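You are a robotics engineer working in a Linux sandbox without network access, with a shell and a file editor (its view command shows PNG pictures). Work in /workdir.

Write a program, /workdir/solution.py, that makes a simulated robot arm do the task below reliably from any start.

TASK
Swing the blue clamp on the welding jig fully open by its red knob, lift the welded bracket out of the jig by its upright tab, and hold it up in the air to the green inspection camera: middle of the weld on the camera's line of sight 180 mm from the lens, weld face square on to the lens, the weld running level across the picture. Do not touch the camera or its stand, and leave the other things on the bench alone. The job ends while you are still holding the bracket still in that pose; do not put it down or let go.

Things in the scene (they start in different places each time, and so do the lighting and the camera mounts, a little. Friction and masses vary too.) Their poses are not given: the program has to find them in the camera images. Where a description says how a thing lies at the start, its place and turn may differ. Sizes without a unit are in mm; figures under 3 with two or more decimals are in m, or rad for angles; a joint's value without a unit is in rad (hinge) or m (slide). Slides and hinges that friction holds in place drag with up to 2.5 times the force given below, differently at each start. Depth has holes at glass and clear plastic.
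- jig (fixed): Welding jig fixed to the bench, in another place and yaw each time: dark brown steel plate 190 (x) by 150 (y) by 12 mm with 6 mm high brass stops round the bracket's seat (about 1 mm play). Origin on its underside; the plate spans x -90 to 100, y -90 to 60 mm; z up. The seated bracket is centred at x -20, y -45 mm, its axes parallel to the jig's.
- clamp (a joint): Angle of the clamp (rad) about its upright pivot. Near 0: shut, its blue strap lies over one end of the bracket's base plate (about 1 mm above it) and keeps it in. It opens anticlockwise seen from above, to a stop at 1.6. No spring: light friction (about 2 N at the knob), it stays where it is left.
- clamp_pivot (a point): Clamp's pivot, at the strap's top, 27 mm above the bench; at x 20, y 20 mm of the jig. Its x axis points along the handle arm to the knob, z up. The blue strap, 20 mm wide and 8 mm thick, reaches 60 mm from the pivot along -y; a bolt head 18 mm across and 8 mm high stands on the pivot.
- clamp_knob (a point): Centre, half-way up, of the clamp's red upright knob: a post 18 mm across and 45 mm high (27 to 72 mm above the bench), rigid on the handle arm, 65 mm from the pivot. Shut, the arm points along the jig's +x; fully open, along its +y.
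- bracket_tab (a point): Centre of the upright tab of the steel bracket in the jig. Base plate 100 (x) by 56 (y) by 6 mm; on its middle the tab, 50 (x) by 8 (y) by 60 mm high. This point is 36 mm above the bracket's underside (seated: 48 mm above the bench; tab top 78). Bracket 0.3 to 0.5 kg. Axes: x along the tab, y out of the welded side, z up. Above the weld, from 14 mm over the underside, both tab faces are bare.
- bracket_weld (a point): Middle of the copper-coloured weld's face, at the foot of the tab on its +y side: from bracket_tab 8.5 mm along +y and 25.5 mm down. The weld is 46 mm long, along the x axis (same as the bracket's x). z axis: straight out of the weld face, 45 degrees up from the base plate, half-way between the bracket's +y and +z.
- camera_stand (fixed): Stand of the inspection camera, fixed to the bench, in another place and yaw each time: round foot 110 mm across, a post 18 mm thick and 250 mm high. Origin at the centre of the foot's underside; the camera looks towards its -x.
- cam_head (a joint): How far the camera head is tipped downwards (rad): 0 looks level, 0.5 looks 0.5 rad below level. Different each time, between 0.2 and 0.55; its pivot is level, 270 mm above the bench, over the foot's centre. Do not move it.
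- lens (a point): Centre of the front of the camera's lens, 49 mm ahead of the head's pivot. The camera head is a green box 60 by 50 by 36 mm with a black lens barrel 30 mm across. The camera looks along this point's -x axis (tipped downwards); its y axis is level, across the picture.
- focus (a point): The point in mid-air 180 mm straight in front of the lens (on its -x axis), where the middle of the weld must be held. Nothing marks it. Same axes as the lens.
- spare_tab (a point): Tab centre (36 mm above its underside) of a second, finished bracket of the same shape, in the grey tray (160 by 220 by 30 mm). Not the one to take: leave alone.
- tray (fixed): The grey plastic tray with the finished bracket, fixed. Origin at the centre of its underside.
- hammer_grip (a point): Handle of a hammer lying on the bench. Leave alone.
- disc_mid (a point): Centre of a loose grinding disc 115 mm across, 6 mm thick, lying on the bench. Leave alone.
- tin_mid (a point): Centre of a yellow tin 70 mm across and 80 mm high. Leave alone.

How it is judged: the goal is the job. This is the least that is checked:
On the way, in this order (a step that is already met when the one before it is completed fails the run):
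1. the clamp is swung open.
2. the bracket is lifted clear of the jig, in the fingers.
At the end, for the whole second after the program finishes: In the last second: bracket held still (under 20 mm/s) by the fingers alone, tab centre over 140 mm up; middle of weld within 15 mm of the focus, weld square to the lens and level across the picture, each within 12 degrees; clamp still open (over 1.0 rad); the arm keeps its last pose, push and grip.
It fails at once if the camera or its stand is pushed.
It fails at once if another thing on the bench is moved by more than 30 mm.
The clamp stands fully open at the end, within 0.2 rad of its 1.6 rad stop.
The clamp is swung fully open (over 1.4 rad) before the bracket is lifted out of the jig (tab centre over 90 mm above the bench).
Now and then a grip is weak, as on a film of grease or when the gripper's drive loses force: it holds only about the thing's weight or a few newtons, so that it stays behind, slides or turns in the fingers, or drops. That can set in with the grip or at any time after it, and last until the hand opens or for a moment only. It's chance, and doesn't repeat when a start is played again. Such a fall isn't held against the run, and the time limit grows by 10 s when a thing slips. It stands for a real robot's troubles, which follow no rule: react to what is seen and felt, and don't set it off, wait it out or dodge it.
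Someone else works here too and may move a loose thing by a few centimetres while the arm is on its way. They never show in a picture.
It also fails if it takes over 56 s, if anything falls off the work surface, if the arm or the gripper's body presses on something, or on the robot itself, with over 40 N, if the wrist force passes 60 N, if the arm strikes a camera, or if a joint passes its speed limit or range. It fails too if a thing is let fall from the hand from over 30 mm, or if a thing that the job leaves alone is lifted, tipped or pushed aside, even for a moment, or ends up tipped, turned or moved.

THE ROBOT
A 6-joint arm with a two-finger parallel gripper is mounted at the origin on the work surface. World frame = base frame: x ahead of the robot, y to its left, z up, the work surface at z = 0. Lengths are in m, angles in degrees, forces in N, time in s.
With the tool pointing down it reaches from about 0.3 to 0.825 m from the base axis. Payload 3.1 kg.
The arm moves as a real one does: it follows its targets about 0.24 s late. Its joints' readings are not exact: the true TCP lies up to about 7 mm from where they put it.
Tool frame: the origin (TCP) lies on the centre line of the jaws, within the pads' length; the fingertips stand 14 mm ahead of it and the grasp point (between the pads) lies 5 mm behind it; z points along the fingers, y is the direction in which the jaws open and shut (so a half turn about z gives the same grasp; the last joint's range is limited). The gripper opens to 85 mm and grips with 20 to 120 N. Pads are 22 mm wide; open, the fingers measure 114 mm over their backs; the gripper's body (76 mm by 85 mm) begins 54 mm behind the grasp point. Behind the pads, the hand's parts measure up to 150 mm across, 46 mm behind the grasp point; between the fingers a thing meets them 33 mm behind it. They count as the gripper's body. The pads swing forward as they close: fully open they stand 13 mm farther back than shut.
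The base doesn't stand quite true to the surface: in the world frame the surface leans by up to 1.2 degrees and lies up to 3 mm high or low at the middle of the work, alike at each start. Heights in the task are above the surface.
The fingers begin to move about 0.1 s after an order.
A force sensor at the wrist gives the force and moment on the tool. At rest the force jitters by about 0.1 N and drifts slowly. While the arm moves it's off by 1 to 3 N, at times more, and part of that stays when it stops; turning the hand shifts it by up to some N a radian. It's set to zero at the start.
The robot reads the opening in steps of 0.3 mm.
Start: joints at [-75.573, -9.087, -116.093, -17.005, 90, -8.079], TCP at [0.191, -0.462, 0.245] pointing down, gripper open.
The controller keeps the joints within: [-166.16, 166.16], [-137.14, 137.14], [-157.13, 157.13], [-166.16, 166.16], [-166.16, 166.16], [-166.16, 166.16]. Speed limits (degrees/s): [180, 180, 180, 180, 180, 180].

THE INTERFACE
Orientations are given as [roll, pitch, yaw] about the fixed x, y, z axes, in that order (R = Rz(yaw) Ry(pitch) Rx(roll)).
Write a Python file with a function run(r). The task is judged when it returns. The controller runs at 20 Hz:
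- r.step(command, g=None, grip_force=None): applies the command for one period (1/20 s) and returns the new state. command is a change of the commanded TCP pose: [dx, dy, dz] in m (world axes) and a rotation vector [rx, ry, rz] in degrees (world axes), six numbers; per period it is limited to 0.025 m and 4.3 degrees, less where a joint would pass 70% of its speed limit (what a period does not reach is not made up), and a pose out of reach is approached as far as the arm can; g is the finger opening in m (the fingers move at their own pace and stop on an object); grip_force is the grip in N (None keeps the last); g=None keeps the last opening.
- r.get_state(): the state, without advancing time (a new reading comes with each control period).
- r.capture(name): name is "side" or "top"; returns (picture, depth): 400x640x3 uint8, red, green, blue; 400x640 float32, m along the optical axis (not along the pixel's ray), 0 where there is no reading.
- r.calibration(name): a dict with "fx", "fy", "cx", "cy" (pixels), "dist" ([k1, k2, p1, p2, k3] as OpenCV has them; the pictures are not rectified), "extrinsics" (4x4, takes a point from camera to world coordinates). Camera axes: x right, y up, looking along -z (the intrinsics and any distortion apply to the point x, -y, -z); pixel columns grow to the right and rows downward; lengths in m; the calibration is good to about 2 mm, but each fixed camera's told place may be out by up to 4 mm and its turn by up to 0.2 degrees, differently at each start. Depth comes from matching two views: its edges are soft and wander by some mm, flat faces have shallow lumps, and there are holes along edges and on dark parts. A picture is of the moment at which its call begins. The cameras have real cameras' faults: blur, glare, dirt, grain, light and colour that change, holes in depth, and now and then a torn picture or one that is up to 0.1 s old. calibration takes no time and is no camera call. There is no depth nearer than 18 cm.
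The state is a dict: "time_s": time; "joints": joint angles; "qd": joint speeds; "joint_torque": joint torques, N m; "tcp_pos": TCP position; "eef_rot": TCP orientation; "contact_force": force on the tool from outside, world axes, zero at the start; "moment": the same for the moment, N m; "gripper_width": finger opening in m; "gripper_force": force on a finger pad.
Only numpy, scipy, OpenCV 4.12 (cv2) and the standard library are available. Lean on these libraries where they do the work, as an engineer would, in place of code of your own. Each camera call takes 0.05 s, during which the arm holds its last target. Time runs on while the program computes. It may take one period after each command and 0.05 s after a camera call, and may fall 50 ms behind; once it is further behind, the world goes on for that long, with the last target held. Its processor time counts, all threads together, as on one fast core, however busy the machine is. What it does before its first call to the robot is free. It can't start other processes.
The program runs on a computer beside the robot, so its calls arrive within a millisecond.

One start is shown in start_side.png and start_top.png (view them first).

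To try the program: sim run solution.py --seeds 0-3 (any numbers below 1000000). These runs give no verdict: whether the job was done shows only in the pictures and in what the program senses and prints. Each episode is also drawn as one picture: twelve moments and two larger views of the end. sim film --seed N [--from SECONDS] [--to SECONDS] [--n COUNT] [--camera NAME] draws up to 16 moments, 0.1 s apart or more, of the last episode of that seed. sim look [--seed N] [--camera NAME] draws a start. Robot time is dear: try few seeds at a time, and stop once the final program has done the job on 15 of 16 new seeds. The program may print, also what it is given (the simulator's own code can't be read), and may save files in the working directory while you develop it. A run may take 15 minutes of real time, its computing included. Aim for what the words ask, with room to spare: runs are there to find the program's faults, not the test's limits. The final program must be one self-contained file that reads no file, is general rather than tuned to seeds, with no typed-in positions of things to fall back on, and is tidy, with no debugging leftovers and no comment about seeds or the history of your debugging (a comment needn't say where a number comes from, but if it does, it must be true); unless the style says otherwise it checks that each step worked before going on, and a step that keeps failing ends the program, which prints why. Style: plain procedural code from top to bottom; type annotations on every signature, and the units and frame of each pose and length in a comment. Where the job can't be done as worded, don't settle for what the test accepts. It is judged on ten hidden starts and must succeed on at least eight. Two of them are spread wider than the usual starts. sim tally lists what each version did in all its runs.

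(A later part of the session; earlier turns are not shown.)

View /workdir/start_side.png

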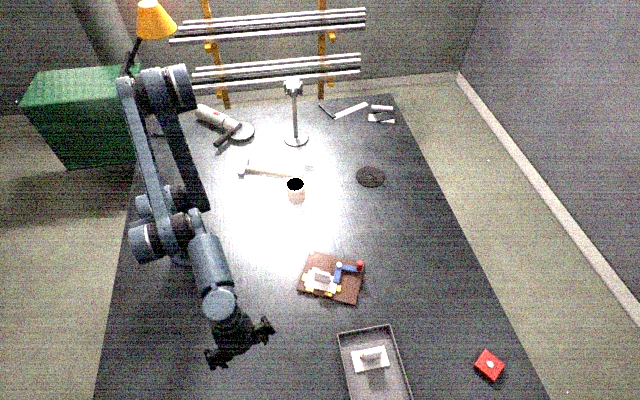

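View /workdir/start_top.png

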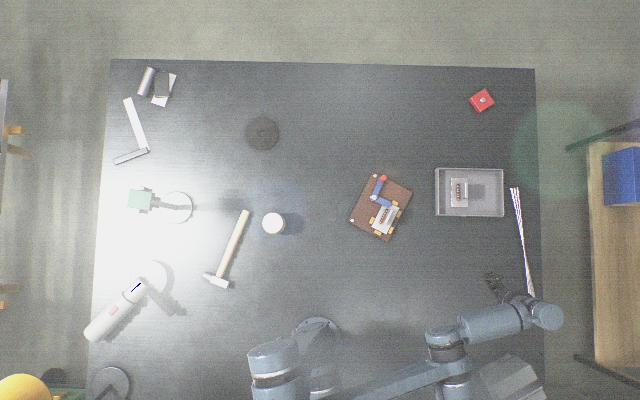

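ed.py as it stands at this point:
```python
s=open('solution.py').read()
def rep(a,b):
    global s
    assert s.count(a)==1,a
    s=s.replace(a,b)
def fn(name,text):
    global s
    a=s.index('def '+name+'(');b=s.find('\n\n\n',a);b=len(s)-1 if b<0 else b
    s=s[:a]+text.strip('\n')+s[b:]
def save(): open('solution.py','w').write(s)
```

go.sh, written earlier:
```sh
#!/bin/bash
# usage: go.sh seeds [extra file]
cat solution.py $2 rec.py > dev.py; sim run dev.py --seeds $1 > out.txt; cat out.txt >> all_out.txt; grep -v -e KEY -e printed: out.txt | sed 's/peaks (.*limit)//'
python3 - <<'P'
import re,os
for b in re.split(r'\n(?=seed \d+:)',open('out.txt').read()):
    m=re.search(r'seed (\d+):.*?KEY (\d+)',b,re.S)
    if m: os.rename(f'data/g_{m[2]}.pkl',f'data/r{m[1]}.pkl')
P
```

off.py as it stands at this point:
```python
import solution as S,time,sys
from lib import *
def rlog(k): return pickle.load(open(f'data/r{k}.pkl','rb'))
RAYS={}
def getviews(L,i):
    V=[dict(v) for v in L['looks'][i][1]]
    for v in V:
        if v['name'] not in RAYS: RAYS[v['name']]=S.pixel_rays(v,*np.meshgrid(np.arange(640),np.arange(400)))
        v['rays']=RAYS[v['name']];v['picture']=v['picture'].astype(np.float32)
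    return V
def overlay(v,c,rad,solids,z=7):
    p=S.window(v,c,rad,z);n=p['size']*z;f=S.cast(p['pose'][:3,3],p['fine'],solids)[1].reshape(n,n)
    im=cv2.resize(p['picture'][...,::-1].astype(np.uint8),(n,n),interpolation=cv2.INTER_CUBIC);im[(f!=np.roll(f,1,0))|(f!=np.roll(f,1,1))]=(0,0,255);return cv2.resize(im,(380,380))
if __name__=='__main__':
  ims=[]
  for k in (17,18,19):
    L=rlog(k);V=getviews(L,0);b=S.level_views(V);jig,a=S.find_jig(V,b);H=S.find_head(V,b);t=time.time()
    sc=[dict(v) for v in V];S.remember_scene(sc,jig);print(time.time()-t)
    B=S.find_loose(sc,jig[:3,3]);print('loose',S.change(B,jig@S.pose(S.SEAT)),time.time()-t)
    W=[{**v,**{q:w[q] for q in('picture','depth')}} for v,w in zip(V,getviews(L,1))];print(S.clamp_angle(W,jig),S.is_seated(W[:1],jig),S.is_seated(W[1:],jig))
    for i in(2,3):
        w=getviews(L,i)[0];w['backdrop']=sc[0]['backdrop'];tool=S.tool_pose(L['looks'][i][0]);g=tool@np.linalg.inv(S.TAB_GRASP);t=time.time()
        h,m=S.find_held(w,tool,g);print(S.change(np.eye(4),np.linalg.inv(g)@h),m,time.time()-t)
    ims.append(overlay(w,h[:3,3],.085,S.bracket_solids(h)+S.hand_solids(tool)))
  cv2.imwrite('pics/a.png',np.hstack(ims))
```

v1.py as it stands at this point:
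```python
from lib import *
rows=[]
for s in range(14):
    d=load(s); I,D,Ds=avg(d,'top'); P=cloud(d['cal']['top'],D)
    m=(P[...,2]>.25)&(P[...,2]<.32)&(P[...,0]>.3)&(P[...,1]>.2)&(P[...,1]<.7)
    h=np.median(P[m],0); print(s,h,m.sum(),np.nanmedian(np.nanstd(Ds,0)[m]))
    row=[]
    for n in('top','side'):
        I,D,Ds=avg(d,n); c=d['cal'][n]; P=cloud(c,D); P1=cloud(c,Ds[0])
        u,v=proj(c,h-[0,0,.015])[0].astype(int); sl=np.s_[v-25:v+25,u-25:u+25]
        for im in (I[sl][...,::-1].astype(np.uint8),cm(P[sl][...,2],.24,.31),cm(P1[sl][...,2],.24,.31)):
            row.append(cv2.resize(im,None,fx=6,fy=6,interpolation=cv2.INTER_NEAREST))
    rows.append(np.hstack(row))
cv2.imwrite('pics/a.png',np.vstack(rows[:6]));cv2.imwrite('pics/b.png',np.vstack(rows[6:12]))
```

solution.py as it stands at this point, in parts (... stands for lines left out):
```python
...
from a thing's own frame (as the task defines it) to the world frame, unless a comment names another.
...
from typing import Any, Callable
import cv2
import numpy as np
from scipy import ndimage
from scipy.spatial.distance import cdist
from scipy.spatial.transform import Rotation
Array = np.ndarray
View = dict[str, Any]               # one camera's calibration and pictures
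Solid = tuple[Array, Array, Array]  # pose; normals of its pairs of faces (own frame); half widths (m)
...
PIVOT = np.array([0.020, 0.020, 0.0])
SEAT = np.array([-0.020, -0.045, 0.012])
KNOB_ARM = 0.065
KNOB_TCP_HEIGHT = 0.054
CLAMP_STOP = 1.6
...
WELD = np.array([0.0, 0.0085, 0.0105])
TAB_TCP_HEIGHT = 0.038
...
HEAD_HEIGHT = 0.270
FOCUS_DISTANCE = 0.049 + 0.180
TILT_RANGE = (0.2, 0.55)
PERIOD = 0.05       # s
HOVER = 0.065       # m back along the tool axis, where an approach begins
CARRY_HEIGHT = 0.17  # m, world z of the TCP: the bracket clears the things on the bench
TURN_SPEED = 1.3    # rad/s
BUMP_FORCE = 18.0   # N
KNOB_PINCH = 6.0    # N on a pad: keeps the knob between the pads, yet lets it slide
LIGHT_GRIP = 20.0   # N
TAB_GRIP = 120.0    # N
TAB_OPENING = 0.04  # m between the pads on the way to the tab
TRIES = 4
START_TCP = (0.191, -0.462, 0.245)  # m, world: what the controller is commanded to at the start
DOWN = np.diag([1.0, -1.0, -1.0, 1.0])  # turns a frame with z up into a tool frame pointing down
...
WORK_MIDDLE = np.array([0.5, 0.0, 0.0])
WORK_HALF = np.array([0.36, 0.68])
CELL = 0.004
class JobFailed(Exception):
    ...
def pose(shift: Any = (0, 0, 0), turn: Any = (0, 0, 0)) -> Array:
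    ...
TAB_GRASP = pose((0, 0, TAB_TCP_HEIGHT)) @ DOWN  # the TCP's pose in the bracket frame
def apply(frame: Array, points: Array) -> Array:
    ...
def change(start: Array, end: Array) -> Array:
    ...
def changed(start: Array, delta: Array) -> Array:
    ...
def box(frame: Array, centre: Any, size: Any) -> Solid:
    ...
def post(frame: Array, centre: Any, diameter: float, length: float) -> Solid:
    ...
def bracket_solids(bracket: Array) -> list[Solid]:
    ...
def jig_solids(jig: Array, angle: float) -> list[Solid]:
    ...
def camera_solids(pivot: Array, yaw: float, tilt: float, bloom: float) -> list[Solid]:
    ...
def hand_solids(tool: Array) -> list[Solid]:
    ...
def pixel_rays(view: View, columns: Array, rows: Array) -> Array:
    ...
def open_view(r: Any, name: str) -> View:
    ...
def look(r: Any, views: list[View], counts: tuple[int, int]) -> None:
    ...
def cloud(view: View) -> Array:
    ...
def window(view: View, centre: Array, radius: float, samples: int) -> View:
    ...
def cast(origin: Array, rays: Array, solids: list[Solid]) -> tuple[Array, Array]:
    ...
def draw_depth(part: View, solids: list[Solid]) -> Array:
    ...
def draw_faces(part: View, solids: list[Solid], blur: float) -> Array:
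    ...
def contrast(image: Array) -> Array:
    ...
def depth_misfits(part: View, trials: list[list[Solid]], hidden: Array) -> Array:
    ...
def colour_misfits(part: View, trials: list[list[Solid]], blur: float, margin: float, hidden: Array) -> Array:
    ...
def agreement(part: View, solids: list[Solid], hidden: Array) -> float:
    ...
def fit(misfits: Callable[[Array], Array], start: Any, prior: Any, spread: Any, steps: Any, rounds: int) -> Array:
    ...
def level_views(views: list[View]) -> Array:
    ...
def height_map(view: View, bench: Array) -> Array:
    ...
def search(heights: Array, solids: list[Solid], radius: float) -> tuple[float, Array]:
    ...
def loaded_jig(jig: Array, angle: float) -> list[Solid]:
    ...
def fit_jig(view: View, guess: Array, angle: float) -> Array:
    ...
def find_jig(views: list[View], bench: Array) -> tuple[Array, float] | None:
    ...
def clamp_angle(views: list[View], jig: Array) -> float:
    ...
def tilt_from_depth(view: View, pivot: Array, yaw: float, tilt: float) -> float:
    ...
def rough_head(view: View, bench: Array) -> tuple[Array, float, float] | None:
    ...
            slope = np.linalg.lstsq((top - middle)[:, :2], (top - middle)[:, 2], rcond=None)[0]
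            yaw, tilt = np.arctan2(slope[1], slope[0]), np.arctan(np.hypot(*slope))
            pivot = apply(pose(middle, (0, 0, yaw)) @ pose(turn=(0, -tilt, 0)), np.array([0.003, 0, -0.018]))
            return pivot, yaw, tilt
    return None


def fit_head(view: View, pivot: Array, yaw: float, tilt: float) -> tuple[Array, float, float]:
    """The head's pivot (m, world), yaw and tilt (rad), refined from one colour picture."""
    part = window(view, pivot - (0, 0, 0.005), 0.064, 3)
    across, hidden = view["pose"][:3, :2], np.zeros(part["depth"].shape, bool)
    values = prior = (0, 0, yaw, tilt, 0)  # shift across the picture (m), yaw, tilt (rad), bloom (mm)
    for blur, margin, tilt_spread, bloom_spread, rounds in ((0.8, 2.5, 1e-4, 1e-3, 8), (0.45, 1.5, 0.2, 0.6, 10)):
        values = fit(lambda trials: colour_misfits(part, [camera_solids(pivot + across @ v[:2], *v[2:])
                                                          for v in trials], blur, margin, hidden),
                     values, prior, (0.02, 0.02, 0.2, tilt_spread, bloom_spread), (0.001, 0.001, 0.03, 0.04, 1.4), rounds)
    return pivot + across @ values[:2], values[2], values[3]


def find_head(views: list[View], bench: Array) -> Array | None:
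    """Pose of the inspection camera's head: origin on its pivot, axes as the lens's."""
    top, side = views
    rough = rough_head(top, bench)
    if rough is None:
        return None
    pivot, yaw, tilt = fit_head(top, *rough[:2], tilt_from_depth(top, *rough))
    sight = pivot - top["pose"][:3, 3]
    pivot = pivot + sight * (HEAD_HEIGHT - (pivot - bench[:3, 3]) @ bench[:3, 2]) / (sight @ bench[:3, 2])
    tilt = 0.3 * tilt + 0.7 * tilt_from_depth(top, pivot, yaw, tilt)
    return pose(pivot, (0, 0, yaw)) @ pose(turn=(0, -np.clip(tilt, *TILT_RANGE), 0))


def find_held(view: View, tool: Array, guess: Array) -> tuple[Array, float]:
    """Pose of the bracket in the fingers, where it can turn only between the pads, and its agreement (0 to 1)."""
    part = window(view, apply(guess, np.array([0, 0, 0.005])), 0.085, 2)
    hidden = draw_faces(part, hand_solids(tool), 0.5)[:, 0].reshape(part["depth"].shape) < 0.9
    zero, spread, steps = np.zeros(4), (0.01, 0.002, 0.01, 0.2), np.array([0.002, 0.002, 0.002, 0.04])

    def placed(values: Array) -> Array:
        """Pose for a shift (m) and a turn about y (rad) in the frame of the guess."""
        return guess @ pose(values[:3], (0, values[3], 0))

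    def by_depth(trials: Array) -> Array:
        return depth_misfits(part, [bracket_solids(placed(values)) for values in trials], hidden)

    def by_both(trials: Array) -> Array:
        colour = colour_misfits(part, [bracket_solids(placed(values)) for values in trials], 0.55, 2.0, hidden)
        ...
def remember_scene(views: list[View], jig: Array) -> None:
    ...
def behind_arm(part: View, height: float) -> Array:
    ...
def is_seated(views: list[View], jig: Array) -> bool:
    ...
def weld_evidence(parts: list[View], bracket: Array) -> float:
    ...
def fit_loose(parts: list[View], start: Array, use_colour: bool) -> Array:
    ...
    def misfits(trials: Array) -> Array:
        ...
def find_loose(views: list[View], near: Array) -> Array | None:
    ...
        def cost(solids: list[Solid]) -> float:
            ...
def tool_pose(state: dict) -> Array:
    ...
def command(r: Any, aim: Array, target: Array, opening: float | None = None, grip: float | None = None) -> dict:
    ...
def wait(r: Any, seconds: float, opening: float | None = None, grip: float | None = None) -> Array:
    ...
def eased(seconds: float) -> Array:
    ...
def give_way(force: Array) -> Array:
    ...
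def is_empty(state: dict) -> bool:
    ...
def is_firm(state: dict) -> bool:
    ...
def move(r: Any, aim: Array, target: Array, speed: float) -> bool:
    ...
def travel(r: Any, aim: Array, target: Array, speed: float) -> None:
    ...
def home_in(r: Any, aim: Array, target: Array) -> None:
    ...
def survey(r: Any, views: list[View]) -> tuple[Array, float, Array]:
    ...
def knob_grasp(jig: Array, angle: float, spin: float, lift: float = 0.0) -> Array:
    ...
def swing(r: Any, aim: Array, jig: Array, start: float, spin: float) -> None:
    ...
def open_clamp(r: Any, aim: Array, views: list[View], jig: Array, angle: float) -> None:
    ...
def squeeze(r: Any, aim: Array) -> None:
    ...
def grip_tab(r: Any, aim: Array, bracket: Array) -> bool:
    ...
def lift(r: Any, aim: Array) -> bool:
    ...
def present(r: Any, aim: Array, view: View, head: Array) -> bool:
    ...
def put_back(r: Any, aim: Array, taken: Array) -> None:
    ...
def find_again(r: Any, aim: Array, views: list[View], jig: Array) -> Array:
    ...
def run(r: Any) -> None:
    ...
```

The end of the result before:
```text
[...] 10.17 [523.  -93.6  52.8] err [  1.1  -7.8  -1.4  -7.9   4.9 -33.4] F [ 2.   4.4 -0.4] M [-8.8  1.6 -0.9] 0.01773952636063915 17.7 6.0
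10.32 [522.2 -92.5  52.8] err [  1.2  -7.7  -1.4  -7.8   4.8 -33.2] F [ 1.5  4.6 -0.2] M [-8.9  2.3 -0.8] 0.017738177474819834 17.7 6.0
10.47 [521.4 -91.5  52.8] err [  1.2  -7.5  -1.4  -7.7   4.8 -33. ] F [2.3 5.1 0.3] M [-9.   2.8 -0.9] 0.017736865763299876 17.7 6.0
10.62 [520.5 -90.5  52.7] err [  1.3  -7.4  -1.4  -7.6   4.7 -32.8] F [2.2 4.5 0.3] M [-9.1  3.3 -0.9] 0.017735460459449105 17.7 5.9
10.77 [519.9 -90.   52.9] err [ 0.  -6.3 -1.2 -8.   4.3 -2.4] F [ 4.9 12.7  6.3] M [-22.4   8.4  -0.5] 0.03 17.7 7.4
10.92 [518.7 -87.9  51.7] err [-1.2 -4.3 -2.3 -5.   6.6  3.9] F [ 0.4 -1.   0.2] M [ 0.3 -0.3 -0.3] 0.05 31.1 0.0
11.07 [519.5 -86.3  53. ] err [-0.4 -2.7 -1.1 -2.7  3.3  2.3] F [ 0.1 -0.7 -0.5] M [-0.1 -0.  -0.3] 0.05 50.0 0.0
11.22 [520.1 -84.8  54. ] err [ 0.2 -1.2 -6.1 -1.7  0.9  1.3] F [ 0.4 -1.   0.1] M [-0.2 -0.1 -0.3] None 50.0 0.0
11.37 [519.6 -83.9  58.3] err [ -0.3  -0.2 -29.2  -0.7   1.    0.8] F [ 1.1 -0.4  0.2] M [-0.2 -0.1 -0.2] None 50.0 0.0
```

```bash
cd /workdir; cat > mk.py <<'E'
from off import *
import os
class Fake:
    def __init__(s,k): s.d=load(k);s.i={'top':0,'side':0}
    def calibration(s,n): return s.d['cal'][n]
    def capture(s,n): s.i[n]+=1;return s.d[n][s.i[n]%len(s.d[n])]
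out={}
for k in range(2000):
    if os.path.exists(f'data/r{k}.pkl'): V=getviews(rlog(k),0)
    elif os.path.exists(f'data/s{k}.pkl'): r=Fake(k);V=[S.open_view(r,n) for n in('top','side')];S.look(r,V,(8,8))
    else: continue
    b=S.level_views(V);S.find_jig(V,b);out[k]=(V,b)
pickle.dump(out,open('set.pkl','wb'))
E
cat > tilt.py <<'E'
from off import *
from solution import *
from multiprocessing import Pool
D=pickle.load(open('set.pkl','rb'))
def bevbox(frame,centre,size,b):
    h=np.array(size)/2000;N=np.array([[1,0,1],[1,0,-1],[0,1,1],[0,1,-1]])/2**.5
    return frame@pose(np.array(centre)/1000),np.r_[N,np.eye(3)],np.r_[abs(N)@h-b/1000/2**.5,h]
base=S.camera_solids
def job(a):
    k,o=a;V,b=D[k];V=[dict(v) for v in V]
    def cs(p,y,t,bl):
        L=base(p,y,t,bl);head=pose(p,(0,0,y))@pose(turn=(0,-t,0))
        if o.get('bev'): L[0]=bevbox(head,(0,0,0),(60+bl,50+bl,36),o['bev'])
        if o.get('glass'): L.append(post(head@pose(turn=(0,np.pi/2,0)),(0,0,-48),22,2))
        if o.get('br'): L[1]=post(head@pose(turn=(0,np.pi/2,0)),(0,0,-38),30,20)
        return L
    for v in V:
        I=v['picture']
        if o.get('gam'): I=255*(I/255)**o['gam']
        if o.get('chroma') is not None:
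            Y=(I@[.3,.59,.11])[...,None];I=Y+o['chroma']*(I-Y)
        v['picture']=I.astype(np.float32)
    def fh(view,pivot,yaw,tilt):
        part=window(view,pivot-(0,0,.005),.064,o.get('ss',3));ac=view['pose'][:3,:2];hid=np.zeros(part['depth'].shape,bool);x=pr=(0,0,yaw,tilt,0)
        for bl,mg,ts,bs,n in((.8,2.5,o.get('ts0',1e-4),1e-3,8),(o.get('blur',.45),o.get('mg',1.5),.2,o.get('bs',.6),16)):
            x=fit(lambda T:colour_misfits(part,[cs(pivot+ac@v[:2],*v[2:]) for v in T],bl,mg,hid),x,pr,(.02,.02,.2,ts,bs),(.001,.001,.03,.04,1.4),n)
        return pivot+ac@x[:2],x[2],x[3]
    r=rough_head(V[0],b);t0=tilt_from_depth(V[0],*r)
    if o.get('jit'): t0+=np.random.default_rng(k).choice([-1,1])*o['jit']
    p,y,t=fh(V[0],*r[:2],t0);td=tilt_from_depth(V[0],p,y,t)
    P=cloud(window(V[1],p,.08,1));m=(np.linalg.norm(P-p,axis=-1)<.07)&(P[...,2]>p[2]-.02);p1=P[m].mean(0)-[-.002,-.017,.004]
    p2,y2,t2=fh(V[1],p1,y,t0);td2=tilt_from_depth(V[1],p2,y2,t2)
    return np.r_[np.degrees([td,t,t2,td2,y-y2]),(p-p2)*1e3]
def report(o,pool,verbose=False):
    R=np.array(pool.map(job,[(k,o) for k in D]))
    if verbose:
        for k,r in zip(D,R): print(k,r.round(1))
    pr=[(i,j) for i in range(4) for j in range(i)];A=np.array([[q in p for q in range(4)] for p in pr],float)
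    v=np.array([np.var(R[:,i]-R[:,j]) for i,j in pr]);x=np.linalg.lstsq(A/v[:,None],np.ones(6),rcond=None)[0]
    print(o,'sd',(np.sign(x)*abs(x)**.5).round(2),'pair',np.sqrt(v[:3]).round(2),'bias',(R[:,1:4]-R[:,:1]).mean(0).round(2),'yaw',R[:,4].mean().round(2),R[:,4].std().round(2),flush=True);return R
if __name__=='__main__':
    pool=Pool(4);report({},pool,True)
    for o in(dict(jit=.04),dict(bev=2),dict(bev=3),dict(glass=1),dict(br=1),dict(gam=2.2),dict(gam=1.5),dict(chroma=.3),dict(chroma=2),dict(blur=.35),dict(blur=.6),dict(mg=1),dict(mg=2.3),dict(bs=2),dict(bs=.1),dict(ts0=.2),dict(ss=4)): report(o,pool)
E
export OMP_NUM_THREADS=1 OPENBLAS_NUM_THREADS=1; python3 mk.py; time python3 tilt.py
```

```text
0 [27.3 29.8 30.2 28.7  1.3  1.6  0.7  2.2]
1 [18.5 16.7 22.2 15.5  0.5  0.   1.7 -1.6]
2 [18.2 20.  21.2 18.3 -0.6  2.5 -1.  -1.7]
3 [20.6 19.9 21.5 22.1  0.6 -0.1 -1.6 -1.6]
4 [19.6 18.8 23.1 22.8 -0.9  3.2 -1.9 -3.7]
5 [17.1 17.8 23.3 12.4  0.4  3.   3.2 -0.6]
6 [10.9 10.6 13.7  6.7  0.7 -1.2  5.4 -2.2]
7 [14.2 15.5 14.1 14.  -1.5  1.9  2.1  2. ]
8 [14.6 13.3 15.  18.1  1.7  1.9  4.2 -1.5]
9 [10.4 12.8 12.9 10.3 -2.9  3.1  2.8 -4. ]
10 [25.9 29.2 24.5 23.1  0.5  1.4  4.9 -1.3]
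11 [24.3 32.2 29.8 23.2  0.4 -0.1 -3.9 -1.7]
12 [11.1 13.9 15.7  9.9 -1.4  4.1  4.  -2.5]
13 [12.6 12.8 14.9 10.6 -0.2  0.4  0.5 -2.7]
14 [23.3 28.3 27.1 24.6  0.4 -1.2  2.3 -0.3]
15 [21.1 24.2 24.  21.9 -0.1 -2.   1.  -0.2]
16 [14.8 13.2 16.3 13.6 -0.3  3.   1.1 -2.3]
17 [10.1 12.3 14.6  9.7 -0.  -0.6 -0.5 -1.5]
18 [28.4 32.5 33.5 29.  -1.3 -0.3  0.1  0.5]
19 [20.3 20.6 22.1 15.8  0.1 -1.4  1.7 -1.2]
20 [18.1 16.4 18.1 15.7  1.4  2.1  3.2 -0.5]
21 [31.6 35.1 32.  32.5  0.4  0.4 -3.1  1.2]
22 [23.5 25.  23.2 20.1 -1.4  0.6 -1.1 -1.5]
23 [12.8 11.1 14.5 12.3  1.2  2.5  0.5 -1.9]
24 [31.4 34.1 30.8 27.  -0.3  0.4 -6.9 -0.7]
25 [19.  20.7 20.9 20.6 -0.3 -1.2  2.6 -0.9]
26 [28.9 34.1 30.6 30.2 -1.4  3.1  0.8  0.8]
27 [26.3 31.3 26.8 27.8 -1.6 -1.1  2.7  3. ]
28 [27.4 30.  26.2 21.7  0.2 -2.1  0.9  1.2]
29 [30.4 30.8 31.9 29.8 -2.6 -1.2 -3.2 -1.6]
30 [29.5 30.8 29.1 31.2  0.1 -2.   2.9  4.2]
31 [26.8 29.  31.8 27.5  1.4  1.   0.2  2.5]
{} sd [0.85 2.12 1.85 2.24] pair [2.3  2.03 2.78] bias [ 1.7   2.09 -0.68] yaw -0.17 1.12
{'jit': 0.04} sd [0.65 2.22 1.98 2.29] pair [2.32 2.08 2.96] bias [ 1.99  2.22 -0.68] yaw -0.07 0.97
{'bev': 2} sd [1.05 1.59 2.09 2.25] pair [1.9  2.43 2.54] bias [ 1.77  1.66 -0.63] yaw -0.09 1.0
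{'bev': 3} sd [0.58 2.   2.6  2.22] pair [2.1  2.52 3.67] bias [ 1.56  2.53 -0.64] yaw -0.2 1.04
{'glass': 1} sd [0.81 2.13 2.19 2.19] pair [2.28 2.33 3.08] bias [ 1.63  1.74 -0.7 ] yaw 0.04 0.89
{'br': 1} sd [0.89 2.04 1.84 2.22] pair [2.28 2.04 2.68] bias [ 1.74  2.43 -0.66] yaw -0.07 1.05
{'gam': 2.2} sd [0.77 2.27 2.17 2.24] pair [2.41 2.29 3.11] bias [ 1.5   1.23 -0.7 ] yaw 0.08 1.08
{'gam': 1.5} sd [0.89 2.2  1.96 2.2 ] pair [2.38 2.15 2.93] bias [ 1.69  1.61 -0.7 ] yaw -0.03 1.08
{'chroma': 0.3} sd [0.79 2.2  2.28 2.21] pair [2.32 2.41 3.2 ] bias [ 1.7   2.22 -0.66] yaw -0.17 1.01
{'chroma': 2} sd [0.81 2.17 1.92 2.24] pair [2.36 2.06 2.88] bias [ 1.68  2.02 -0.72] yaw -0.12 1.15
{'blur': 0.35} sd [0.87 2.31 1.96 2.19] pair [2.47 2.14 3.07] bias [ 1.59  2.07 -0.68] yaw -0.08 1.19
{'blur': 0.6} sd [0.74 1.89 2.09 2.29] pair [2.05 2.26 2.69] bias [ 2.15  2.52 -0.7 ] yaw -0.32 0.94
{'mg': 1} sd [0.74 2.18 2.1  2.25] pair [2.33 2.2  3.02] bias [ 1.68  2.27 -0.7 ] yaw -0.11 1.12
{'mg': 2.3} sd [0.87 2.19 1.99 2.17] pair [2.34 2.16 3.03] bias [ 1.66  2.06 -0.67] yaw -0.14 1.06
{'bs': 2} sd [0.9  2.09 1.86 2.26] pair [2.36 2.07 2.69] bias [ 1.63  2.25 -0.67] yaw -0.15 1.07
{'bs': 0.1} sd [0.83 2.37 2.19 2.22] pair [2.52 2.32 3.27] bias [ 1.67  2.36 -0.69] yaw -0.22 1.0
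{'ts0': 0.2} sd [0.82 2.3  2.5  2.24] pair [2.45 2.63 3.35] bias [ 1.99  2.41 -0.67] yaw -0.22 1.01
{'ss': 4} sd [0.74 2.17 1.84 2.25] pair [2.32 1.97 2.83] bias [ 1.67  2.16 -0.69] yaw -0.12 1.02

real	1m28.199s
user	5m15.048s
sys	0m3.137s
```

```bash
cd /workdir; python3 - <<'E'
from ed import *
fn('find_head','''
def find_head(views: list[View], bench: Array) -> Array | None:
    """Pose of the inspection camera's head: origin on its pivot, axes as the lens's."""
    top, side = views
    rough = rough_head(top, bench)
    if rough is None:
        return None
    pivot, yaw, tilt = rough
    for _ in range(2):
        tilt = tilt_from_depth(top, pivot, yaw, tilt)
        pivot, yaw, top_tilt = fit_head(top, pivot, yaw, tilt)
    sight = pivot - top["pose"][:3, 3]
    pivot = pivot + sight * (HEAD_HEIGHT - (pivot - bench[:3, 3]) @ bench[:3, 2]) / (sight @ bench[:3, 2])
    side_pivot, side_yaw, side_tilt = fit_head(side, pivot, yaw, tilt)
    washed_out = np.ptp(window(top, pivot, 0.045, 1)["picture"]) < 8
    yaw = side_yaw if washed_out else yaw + 0.3 * np.clip(side_yaw - yaw, -0.05, 0.05)
    # The top camera's depth is the steadiest cue to the tilt; the other three each get a small say.
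    tilt = tilt_from_depth(top, pivot, yaw, tilt)
    others = np.array([top_tilt, side_tilt, tilt_from_depth(side, side_pivot, yaw, tilt)])
    tilt += 0.13 * np.clip(others - tilt, -0.09, 0.09).sum()
    lean = np.arcsin(-bench[:2, 2] @ (np.cos(yaw), np.sin(yaw)))  # rad of tilt that the bench itself adds
    return pose(pivot, (0, 0, yaw)) @ pose(turn=(0, -lean - np.clip(tilt - lean, *TILT_RANGE), 0))
''')
rep("(0.8, 2.5, 1e-4, 1e-3, 8), (0.45, 1.5, 0.2, 0.6, 10)","(0.8, 2.5, 1e-4, 1e-3, 12), (0.5, 1.5, 0.2, 0.6, 10)")
save()
E
cat > rob.py <<'E'
from off import *
from multiprocessing import Pool
D=pickle.load(open('set.pkl','rb'));rh=S.rough_head
def job(k):
    V,b=D[k];o=[];f=lambda H:S.apply(H,np.array([-.229,0,0]))*1e3
    S.rough_head=rh;t=time.time();H=S.find_head(V,b);t=time.time()-t;r=rh(V[0],b);e=S.Rotation.from_matrix(H[:3,:3]).as_euler('xyz')
    for dy in(-.25,.25):
        S.rough_head=lambda *a:(r[0],e[2]+dy,r[2]);o.append(np.linalg.norm(f(S.find_head(V,b))-f(H)))
    S.rough_head=rh
    for i in(0,1):
        W=[dict(v) for v in V];W[i]['picture']=W[i]['picture']*0+240;o.append(np.linalg.norm(f(S.find_head(W,b))-f(H)))
    return k,np.degrees(e[1:]).round(1),np.degrees(r[1]-e[2]).round(1),((r[0]-H[:3,3])*1e3).round(1),np.round(o,1),round(t,1),np.ptp(S.window(V[0],H[:3,3],.045,1)['picture']).round()
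for x in Pool(4).map(job,list(D)):print(*x)
E
export OMP_NUM_THREADS=1 OPENBLAS_NUM_THREADS=1; python3 rob.py
```

```text
0 [-28.1  73.1] -0.6 [ 1.1 -0.3  0.2] [0.1 0.2 2.3 1.7] 0.9 168.0
1 [-18.4  91.4] -0.9 [-4.8 -1.  -0.5] [0.4 0.3 7.5 2.2] 0.9 163.0
2 [-18.7  78.4] -1.9 [-0.8 -0.7 -0.4] [0.1 0.8 2.  0.8] 0.9 199.0
3 [-20.8  90.8] -4.4 [-1.3  0.1  0.8] [0.6 0.8 2.7 0.6] 0.7 170.0
4 [-20.4  89.3] -9.9 [-2.4 -0.4 -1.3] [0.4 0.6 2.  2.3] 0.7 191.0
5 [-17.3  80.7] 1.6 [-1.1 -2.8  0.5] [0.2 0.3 3.  2.7] 0.7 155.0
6 [-10.8 102.3] -11.9 [-2.7 -2.3  0.2] [ 0.3  0.1 66.4  1. ] 0.6 216.0
7 [-14.3  82.8] -13.5 [-1.3 -1.9  0. ] [0.2 0.3 3.6 1.4] 0.7 178.0
8 [-15.   82.2] 1.1 [ 0.3 -1.5 -0.6] [0.2 0.3 2.9 1.5] 0.8 197.0
9 [-11.1  76.3] 1.7 [-0.4 -2.7 -2. ] [44.8  0.3  7.1  2.6] 0.6 130.0
10 [-25.7  83.8] 2.2 [-1.   0.2  1.3] [0.1 0.4 2.1 1.1] 0.9 214.0
11 [-25.4  91.4] -1.5 [-4.6  0.9 -1.1] [0.5 0.1 6.9 2.5] 1.0 15.0
12 [-11.9  91.5] -13.0 [-2.2 -4.3 -1.8] [0.1 0.2 5.5 2.7] 0.7 190.0
13 [-12.7 101.1] -11.6 [-2.7 -0.8 -1. ] [0.5 0.5 2.3 1.4] 0.6 132.0
14 [-24.5  75.5] -4.2 [-2.3  1.2  0.2] [0.2 0.2 4.  1.9] 0.8 147.0
15 [-22.  101.7] -6.4 [-3.5 -0.1  1. ] [0.1 0.3 4.3 1.9] 0.7 162.0
16 [-14.7  96.6] -9.5 [-1.8 -0.8 -0.5] [0.1 0.2 1.6 0.9] 0.7 185.0
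17 [-11.   93.6] -11.3 [-0.5 -3.2 -1. ] [ 0.1  0.1 13.2  0.2] 0.9 180.0
18 [-29.5  98.1] -4.0 [-1.6  0.   2.7] [0.3 0.6 2.5 1.6] 0.6 167.0
19 [-20.2  88.1] -9.8 [-0.2 -1.6  0.4] [0.1 0.2 1.7 1.2] 0.6 176.0
20 [-17.8  82.1] 4.9 [-2.5  0.6  0.1] [17.9  0.8  6.6  1.4] 0.7 176.0
21 [-31.1  95.8] -6.5 [-2.4  4.6  0.8] [0.3 0.3 5.7 0.6] 0.8 199.0
22 [-23.2  74.8] 2.3 [-0.2  1.2  0.4] [0.5 0.5 3.3 1.1] 0.8 191.0
23 [-12.9  84.6] -3.7 [-0.7 -1.4 -1.4] [0.1 0.2 4.6 1.8] 0.7 171.0
24 [-31.   86.6] -1.8 [0.5 1.7 0.1] [0.  0.3 1.9 0.4] 0.5 202.0
25 [-19.5 104.2] -13.0 [-3.1 -0.8  0.9] [0.1 0.3 3.2 0.6] 0.6 177.0
26 [-30.1  84.7] 6.2 [-1.6  2.   1.5] [0.2 0.6 4.9 2. ] 0.8 189.0
27 [-27.2  79.7] -8.0 [-0.2  0.9  1.9] [0.1 0.1 3.5 1.8] 0.7 199.0
28 [-27.2 101.1] -2.5 [-3.7  3.2 -0.1] [0.4 0.3 5.2 0.4] 0.6 177.0
29 [-30.6  93.6] -6.2 [-0.6  4.3 -2.1] [0.3 0.2 5.5 2.4] 0.6 210.0
30 [-30.   95.3] 3.2 [-1.8  3.   1.6] [0.5 0.5 3.4 0.3] 0.6 208.0
31 [-27.9 107. ] -17.6 [-4.5  3.6  3.1] [ 0.2  0.4 22.4  2.7] 0.7 195.0
```

```bash
cd /workdir; python3 - <<'E'
from ed import *
rep("""    pivot, yaw, tilt = rough
""","""    pivot, yaw, tilt = outline_head(top, *rough)
""")
rep("def fit_head(",'''def outline_head(view: View, pivot: Array, yaw: float, tilt: float) -> tuple[Array, float, float]:
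    """The head's pivot (m, world), yaw and tilt (rad), refined from its shape in one depth picture."""
    part = window(view, pivot, 0.07, 2)
    hidden, start = np.zeros(part["depth"].shape, bool), (*pivot, yaw, tilt)
    values = fit(lambda trials: depth_misfits(part, [camera_solids(v[:3], v[3], v[4], 0) for v in trials], hidden),
                 start, start, (0.01, 0.01, 0.01, 0.5, 0.1), (0.002, 0.002, 0.002, 0.1, 0.05), 15)
    return values[:3], values[3], values[4]


def fit_head(''')
save()
E
sed -i 's/r=rh(V\[0\],b);/r=rh(V[0],b);r2=S.outline_head(V[0],*r);/; s/np.degrees(r\[1\]-e\[2\])/np.degrees(r2[1]-e[2])/; s/(-.25,.25)/(-.45,.45)/' rob.py
export OMP_NUM_THREADS=1 OPENBLAS_NUM_THREADS=1; python3 rob.py | cut -c1-90
cat > inj.py <<'E'

_run0=run
def run(r):
    rng=np.random.default_rng(int(abs(r.calibration('top')['extrinsics'][0][3])*1e9));when=rng.uniform(1.3,5.2);st={'t0':None,'done':0}
    class R:
        def step(s,c,g=None,grip_force=None):
            q=r.get_state()
            if st['t0'] is None and q['gripper_force']>100: st['t0']=q['time_s']
            if st['t0'] and q['time_s']>st['t0']+when and st['done']<4:
                if not st['done']: print('  INJECT',q['time_s'],q['tcp_pos'])
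                st['done']+=1;g=0.0095 if st['done']<4 else 0
            return r.step(c,g=g,grip_force=grip_force)
        get_state=staticmethod(r.get_state);calibration=staticmethod(r.calibration);capture=staticmethod(r.capture)
    _run0(R())
E
./go.sh 32-36 "dbg.py inj.py"
```

```text
0 [-28.1  73. ] 6.1 [ 1.1 -0.3  0.2] [1.2 0.3 3.1 2. ] 1.0 168.0
1 [-18.3  91.3] 2.9 [-4.8 -0.8 -0.5] [0.5 0.1 2.8 2.1] 0.7 163.0
2 [-18.8  78.5] 6.1 [-0.8 -0.8 -0.4] [0.4 0.3 2.9 1.3] 1.0 199.0
3 [-20.9  91. ] 4.1 [-1.2  0.1  0.8] [61.3  0.1  3.5  0.5] 1.0 170.0
4 [-20.4  89.1] 2.1 [-2.3 -0.2 -1.3] [162.5   0.2   3.5   2.2] 0.7 191.0
5 [-17.2  80.7] 4.0 [-1.2 -2.7  0.5] [0.3 0.3 1.7 2.7] 0.7 155.0
6 [-10.8 102.3] 2.2 [-2.8 -2.4  0.2] [0.  0.  2.8 0.9] 0.7 216.0
7 [-14.3  82.9] -0.4 [-1.2 -1.9  0. ] [0.  0.1 3.2 1.4] 0.8 178.0
8 [-15.   82.2] 7.0 [ 0.3 -1.5 -0.6] [0.1 0.1 3.6 1.3] 0.8 197.0
9 [-11.1  76.4] 1.7 [-0.5 -2.7 -2. ] [0.3 0.  6.6 3. ] 0.7 130.0
10 [-25.6  83.9] -6.2 [-1.   0.2  1.3] [0.3 0.5 1.7 1.4] 0.9 214.0
11 [-25.4  91.3] -0.4 [-4.6  0.9 -1.1] [0.2 0.1 3.5 2.5] 0.9 15.0
12 [-11.9  91.5] 4.7 [-2.2 -4.3 -1.8] [128.3   0.2   2.1   2.8] 0.6 190.0
13 [-12.7 101.1] 1.5 [-2.7 -0.7 -1. ] [0.1 0.1 1.  1.4] 0.7 132.0
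14 [-24.5  75.5] 1.8 [-2.4  1.1  0.2] [0.3 0.4 3.1 1.8] 1.0 147.0
15 [-22.1 101.7] 4.1 [-3.4 -0.1  1. ] [0.1 0.2 3.3 2.1] 0.7 162.0
16 [-14.7  96.6] 1.3 [-1.8 -0.8 -0.5] [98.   0.1  1.4  0.9] 0.7 185.0
17 [-11.   93.6] 2.7 [-0.5 -3.2 -1. ] [112.7   0.1   0.9   0.2] 0.7 180.0
18 [-29.5  98. ] 3.6 [-1.6 -0.   2.7] [0.2 0.5 3.  1.8] 0.8 167.0
19 [-20.2  88. ] 3.1 [-0.2 -1.7  0.4] [57.6  0.2  1.8  1.2] 0.8 176.0
20 [-17.6  82.1] 8.6 [-2.5  0.7  0.1] [24.3  0.6  6.7  1.7] 1.0 176.0
21 [-31.1  95.8] 1.3 [-2.4  4.7  0.8] [0.  0.  2.3 0.6] 0.8 199.0
22 [-23.2  74.6] 2.8 [-0.3  1.2  0.4] [0.8 0.4 4.2 0.7] 1.1 191.0
23 [-12.8  84.5] 0.1 [-0.6 -1.4 -1.4] [115.9   0.1   2.5   1.9] 0.7 171.0
24 [-31.   86.6] 3.2 [0.5 1.7 0.1] [70.5  0.2  1.5  0.4] 0.6 202.0
25 [-19.5 104.1] 4.2 [-3.1 -0.8  0.9] [95.5  0.1  2.9  0.6] 0.7 177.0
26 [-30.1  84.7] 7.3 [-1.6  2.   1.6] [0.1 0.4 4.7 2.1] 0.9 189.0
27 [-27.1  79.8] 0.7 [-0.2  0.9  1.9] [97.4  0.2  4.8  1.7] 0.7 199.0
28 [-27.3 101.3] 1.9 [-3.7  3.2 -0.1] [0.2 0.6 2.  0.5] 0.7 177.0
29 [-30.5  93.6] 3.4 [-0.6  4.3 -2.1] [79.   0.1  6.4  2.4] 0.9 210.0
30 [-30.   95.5] 4.5 [-1.8  3.   1.6] [0.4 0.2 1.6 0.7] 0.8 208.0
31 [-27.9 107.1] 0.3 [-4.5  3.6  3.1] [0.4 0.3 3.5 2.6] 0.6 195.0
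seed 32: ran (33.02 s, 1.97 s of it while the program computed)
  : {'wrist_N': 19.21, 'joint_speed': 0.34}
    Clamp seen at 1.62 rad.
      INJECT 19.1583 [ 0.486 -0.256  0.173]
    The grip on the bracket did not hold; taking it anew.
      loose [ 0.498 -0.184  0.179] (array([ 0.449, -0.199,  0.014]), array([ 9.109, -1.535,  2.531]))
      inhand [ 0.7  1.1  1.8 25.9] 0.96
    Weld seen 2.7 mm and 1.5 degrees from the inspection pose.
    The weld is held before the lens.
seed 33: ran (25.62 s, 1.67 s of it while the program computed)
  : {'wrist_N': 18.93, 'joint_speed': 0.36}
    Clamp seen at 1.62 rad.
      INJECT 21.5333 [0.441 0.232 0.239]
      inhand [  2.8  -2.  -12.6 -21.7] 0.66
    Weld seen 12.5 mm and 1.3 degrees from the inspection pose.
      inhand [  2.6  -3.3 -11.3 -27.4] 0.62
    Weld seen 2.3 mm and 0.3 degrees from the inspection pose.
    The weld is held before the lens.
seed 34: ran (34.03 s, 1.77 s of it while the program computed)
  : {'wrist_N': 25.76, 'joint_speed': 0.32}
    Clamp seen at 1.57 rad.
      inhand [-1.7 -2.4 -2.8 22.6] 0.98
    Weld seen 3.7 mm and 1.3 degrees from the inspection pose.
      INJECT 21.9667 [0.451 0.23  0.193]
    The grip on the bracket did not hold; taking it anew.
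      loose [0.452 0.232 0.196] (array([ 0.465,  0.202, -0.002]), array([-0.395,  0.511,  9.415]))
      inhand [-2.5 -2.7 -2.1 15. ] 0.93
    Weld seen 4.2 mm and 0.9 degrees from the inspection pose.
      inhand [ -2.   -2.9  -0.8 -23.5] 0.96
    Weld seen 2.0 mm and 2.2 degrees from the inspection pose.
    The weld is held before the lens.
seed 35: ran (32.27 s, 1.97 s of it while the program computed)
  : {'wrist_N': 27.43, 'joint_speed': 0.52}
    Clamp seen at 1.60 rad.
      INJECT 21.0583 [0.39  0.175 0.178]
    The grip on the bracket did not hold; taking it anew.
      loose [0.381 0.268 0.181] (array([ 0.383,  0.228, -0.001]), array([ -2.934,   0.18 , -25.969]))
      inhand [-1.2  0.6  1.   7.5] 0.96
    Weld seen 2.1 mm and 0.4 degrees from the inspection pose.
    The weld is held before the lens.
seed 36: ran (24.39 s, 1.44 s of it while the program computed)
  : {'wrist_N': 21.76, 'joint_speed': 0.34}
    Clamp seen at 1.62 rad.
      INJECT 20.1833 [ 0.541 -0.079  0.186]
    The grip on the bracket did not hold; taking it anew.
      loose [0.543 0.035 0.195] (array([0.534, 0.103, 0.026]), array([-106.719,    1.091,  -80.615]))
    Stopped: the bracket has fallen over, and its tab cannot be gripped.
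seed 32 drawn, picture: /workdir/pics/film_47_32.png
seed 33 drawn, picture: /workdir/pics/film_47_33.png
seed 34 drawn, picture: /workdir/pics/film_47_34.png
seed 35 drawn, picture: /workdir/pics/film_47_35.png
seed 36 drawn, picture: /workdir/pics/film_47_36.png
5 run
```

View /workdir/pics/film_47_36.png

View /workdir/pics/film_47_35.png

```bash
cd /workdir; cat > ends.py <<'E'
from off import *
ims=[]
for k in sys.argv[1:]:
    L=rlog(k);w=getviews(L,-1)[0];tool=S.tool_pose(L['looks'][-1][0]);g=tool@np.linalg.inv(S.TAB_GRASP);h,m=S.find_held(w,tool,g);print(k,S.change(np.eye(4),np.linalg.inv(g)@h),m)
    p=S.window(w,h[:3,3],.085,2);hid=S.draw_faces(p,S.hand_solids(tool),.5)[:,0].reshape(p['depth'].shape)<.9;e=p['depth']-S.draw_depth(p,S.bracket_solids(h));c=cm(e,-.012,.012);c[hid]//=3
    ims.append(np.vstack([overlay(w,h[:3,3],.085,S.bracket_solids(h)+S.hand_solids(tool)),cv2.resize(c,(380,380),interpolation=0)]))
cv2.imwrite('pics/a.png',np.hstack(ims))
E
python3 ends.py 33 30 24 34
```

View /workdir/pics/a.png

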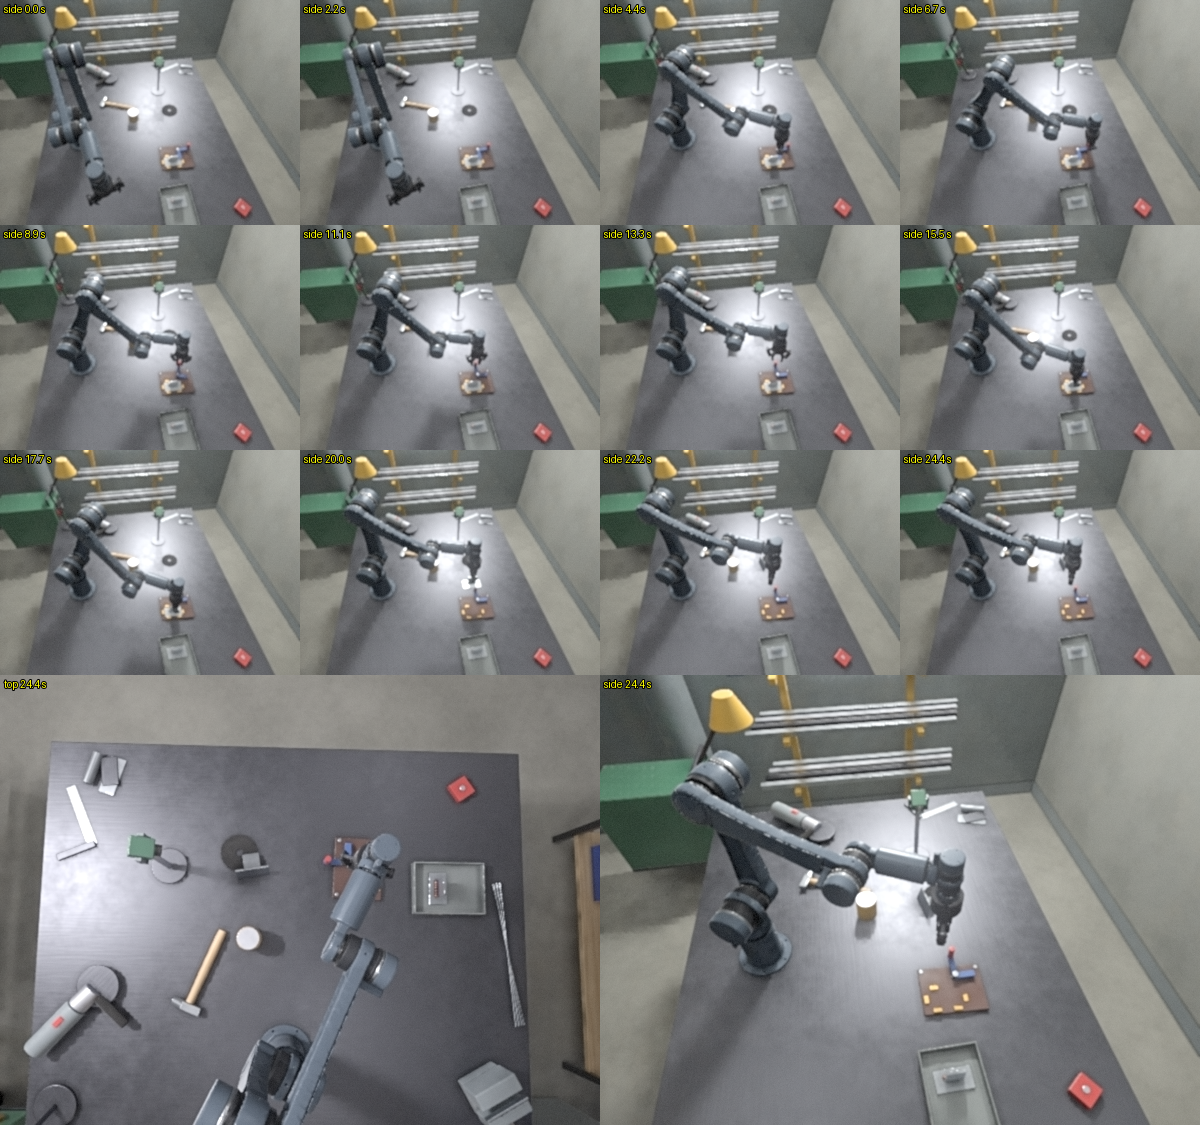

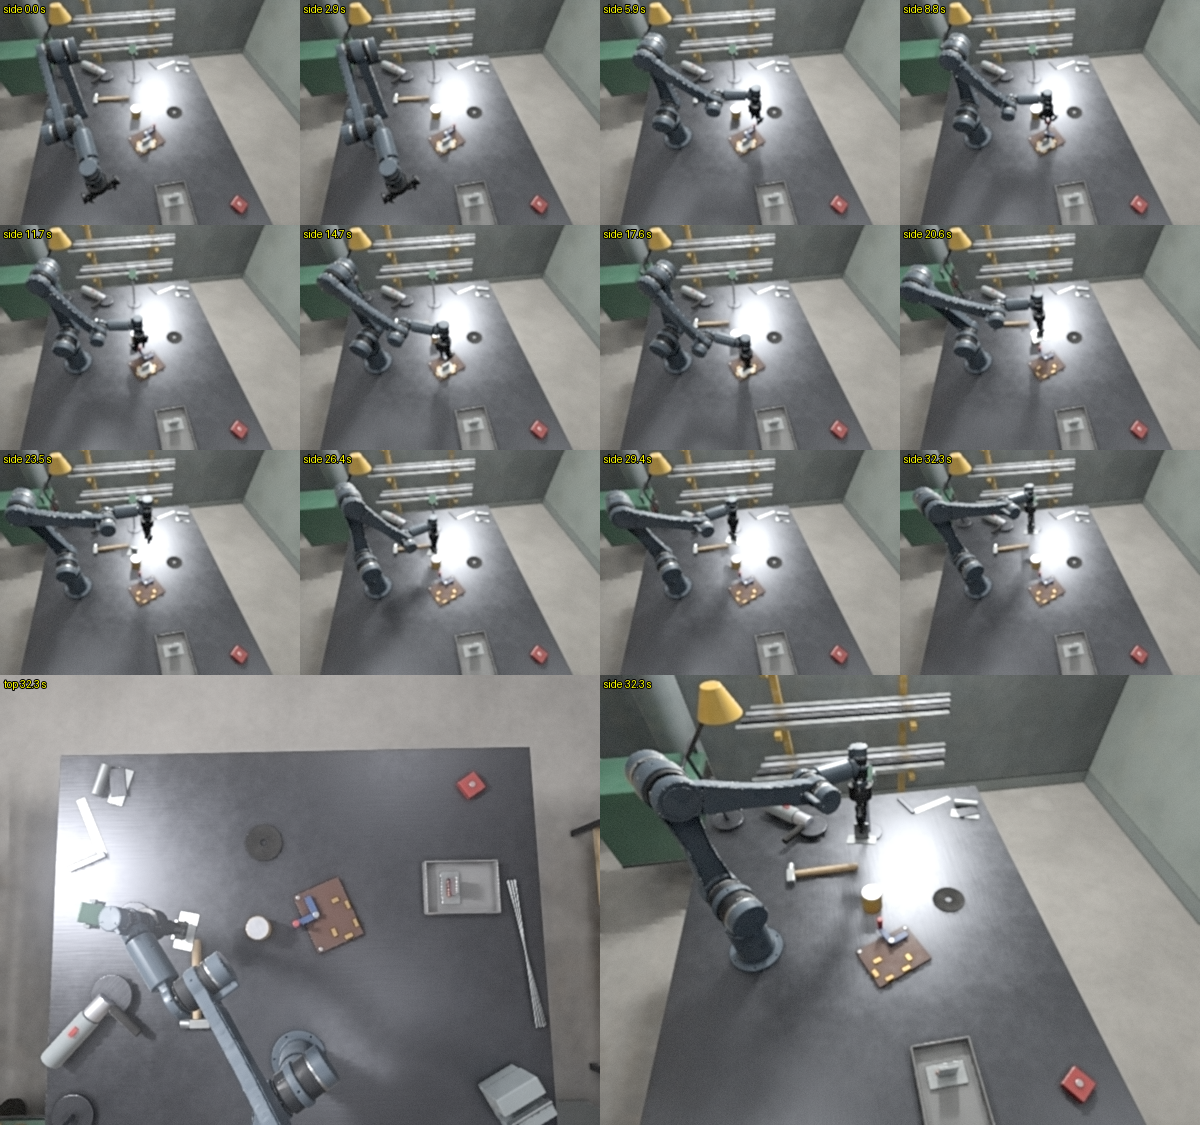

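```text
33 [ 0.0029 -0.0034 -0.0113 -0.     -0.0272  0.    ] 0.6112956810631229
30 [-0.0028 -0.0036 -0.0024  0.      0.0437 -0.    ] 0.9090909090909091
24 [ 0.0013 -0.001  -0.0012  0.      0.0119  0.    ] 0.921875
34 [-0.002  -0.0028 -0.0008  0.     -0.0247 -0.    ] 0.9597989949748744
```

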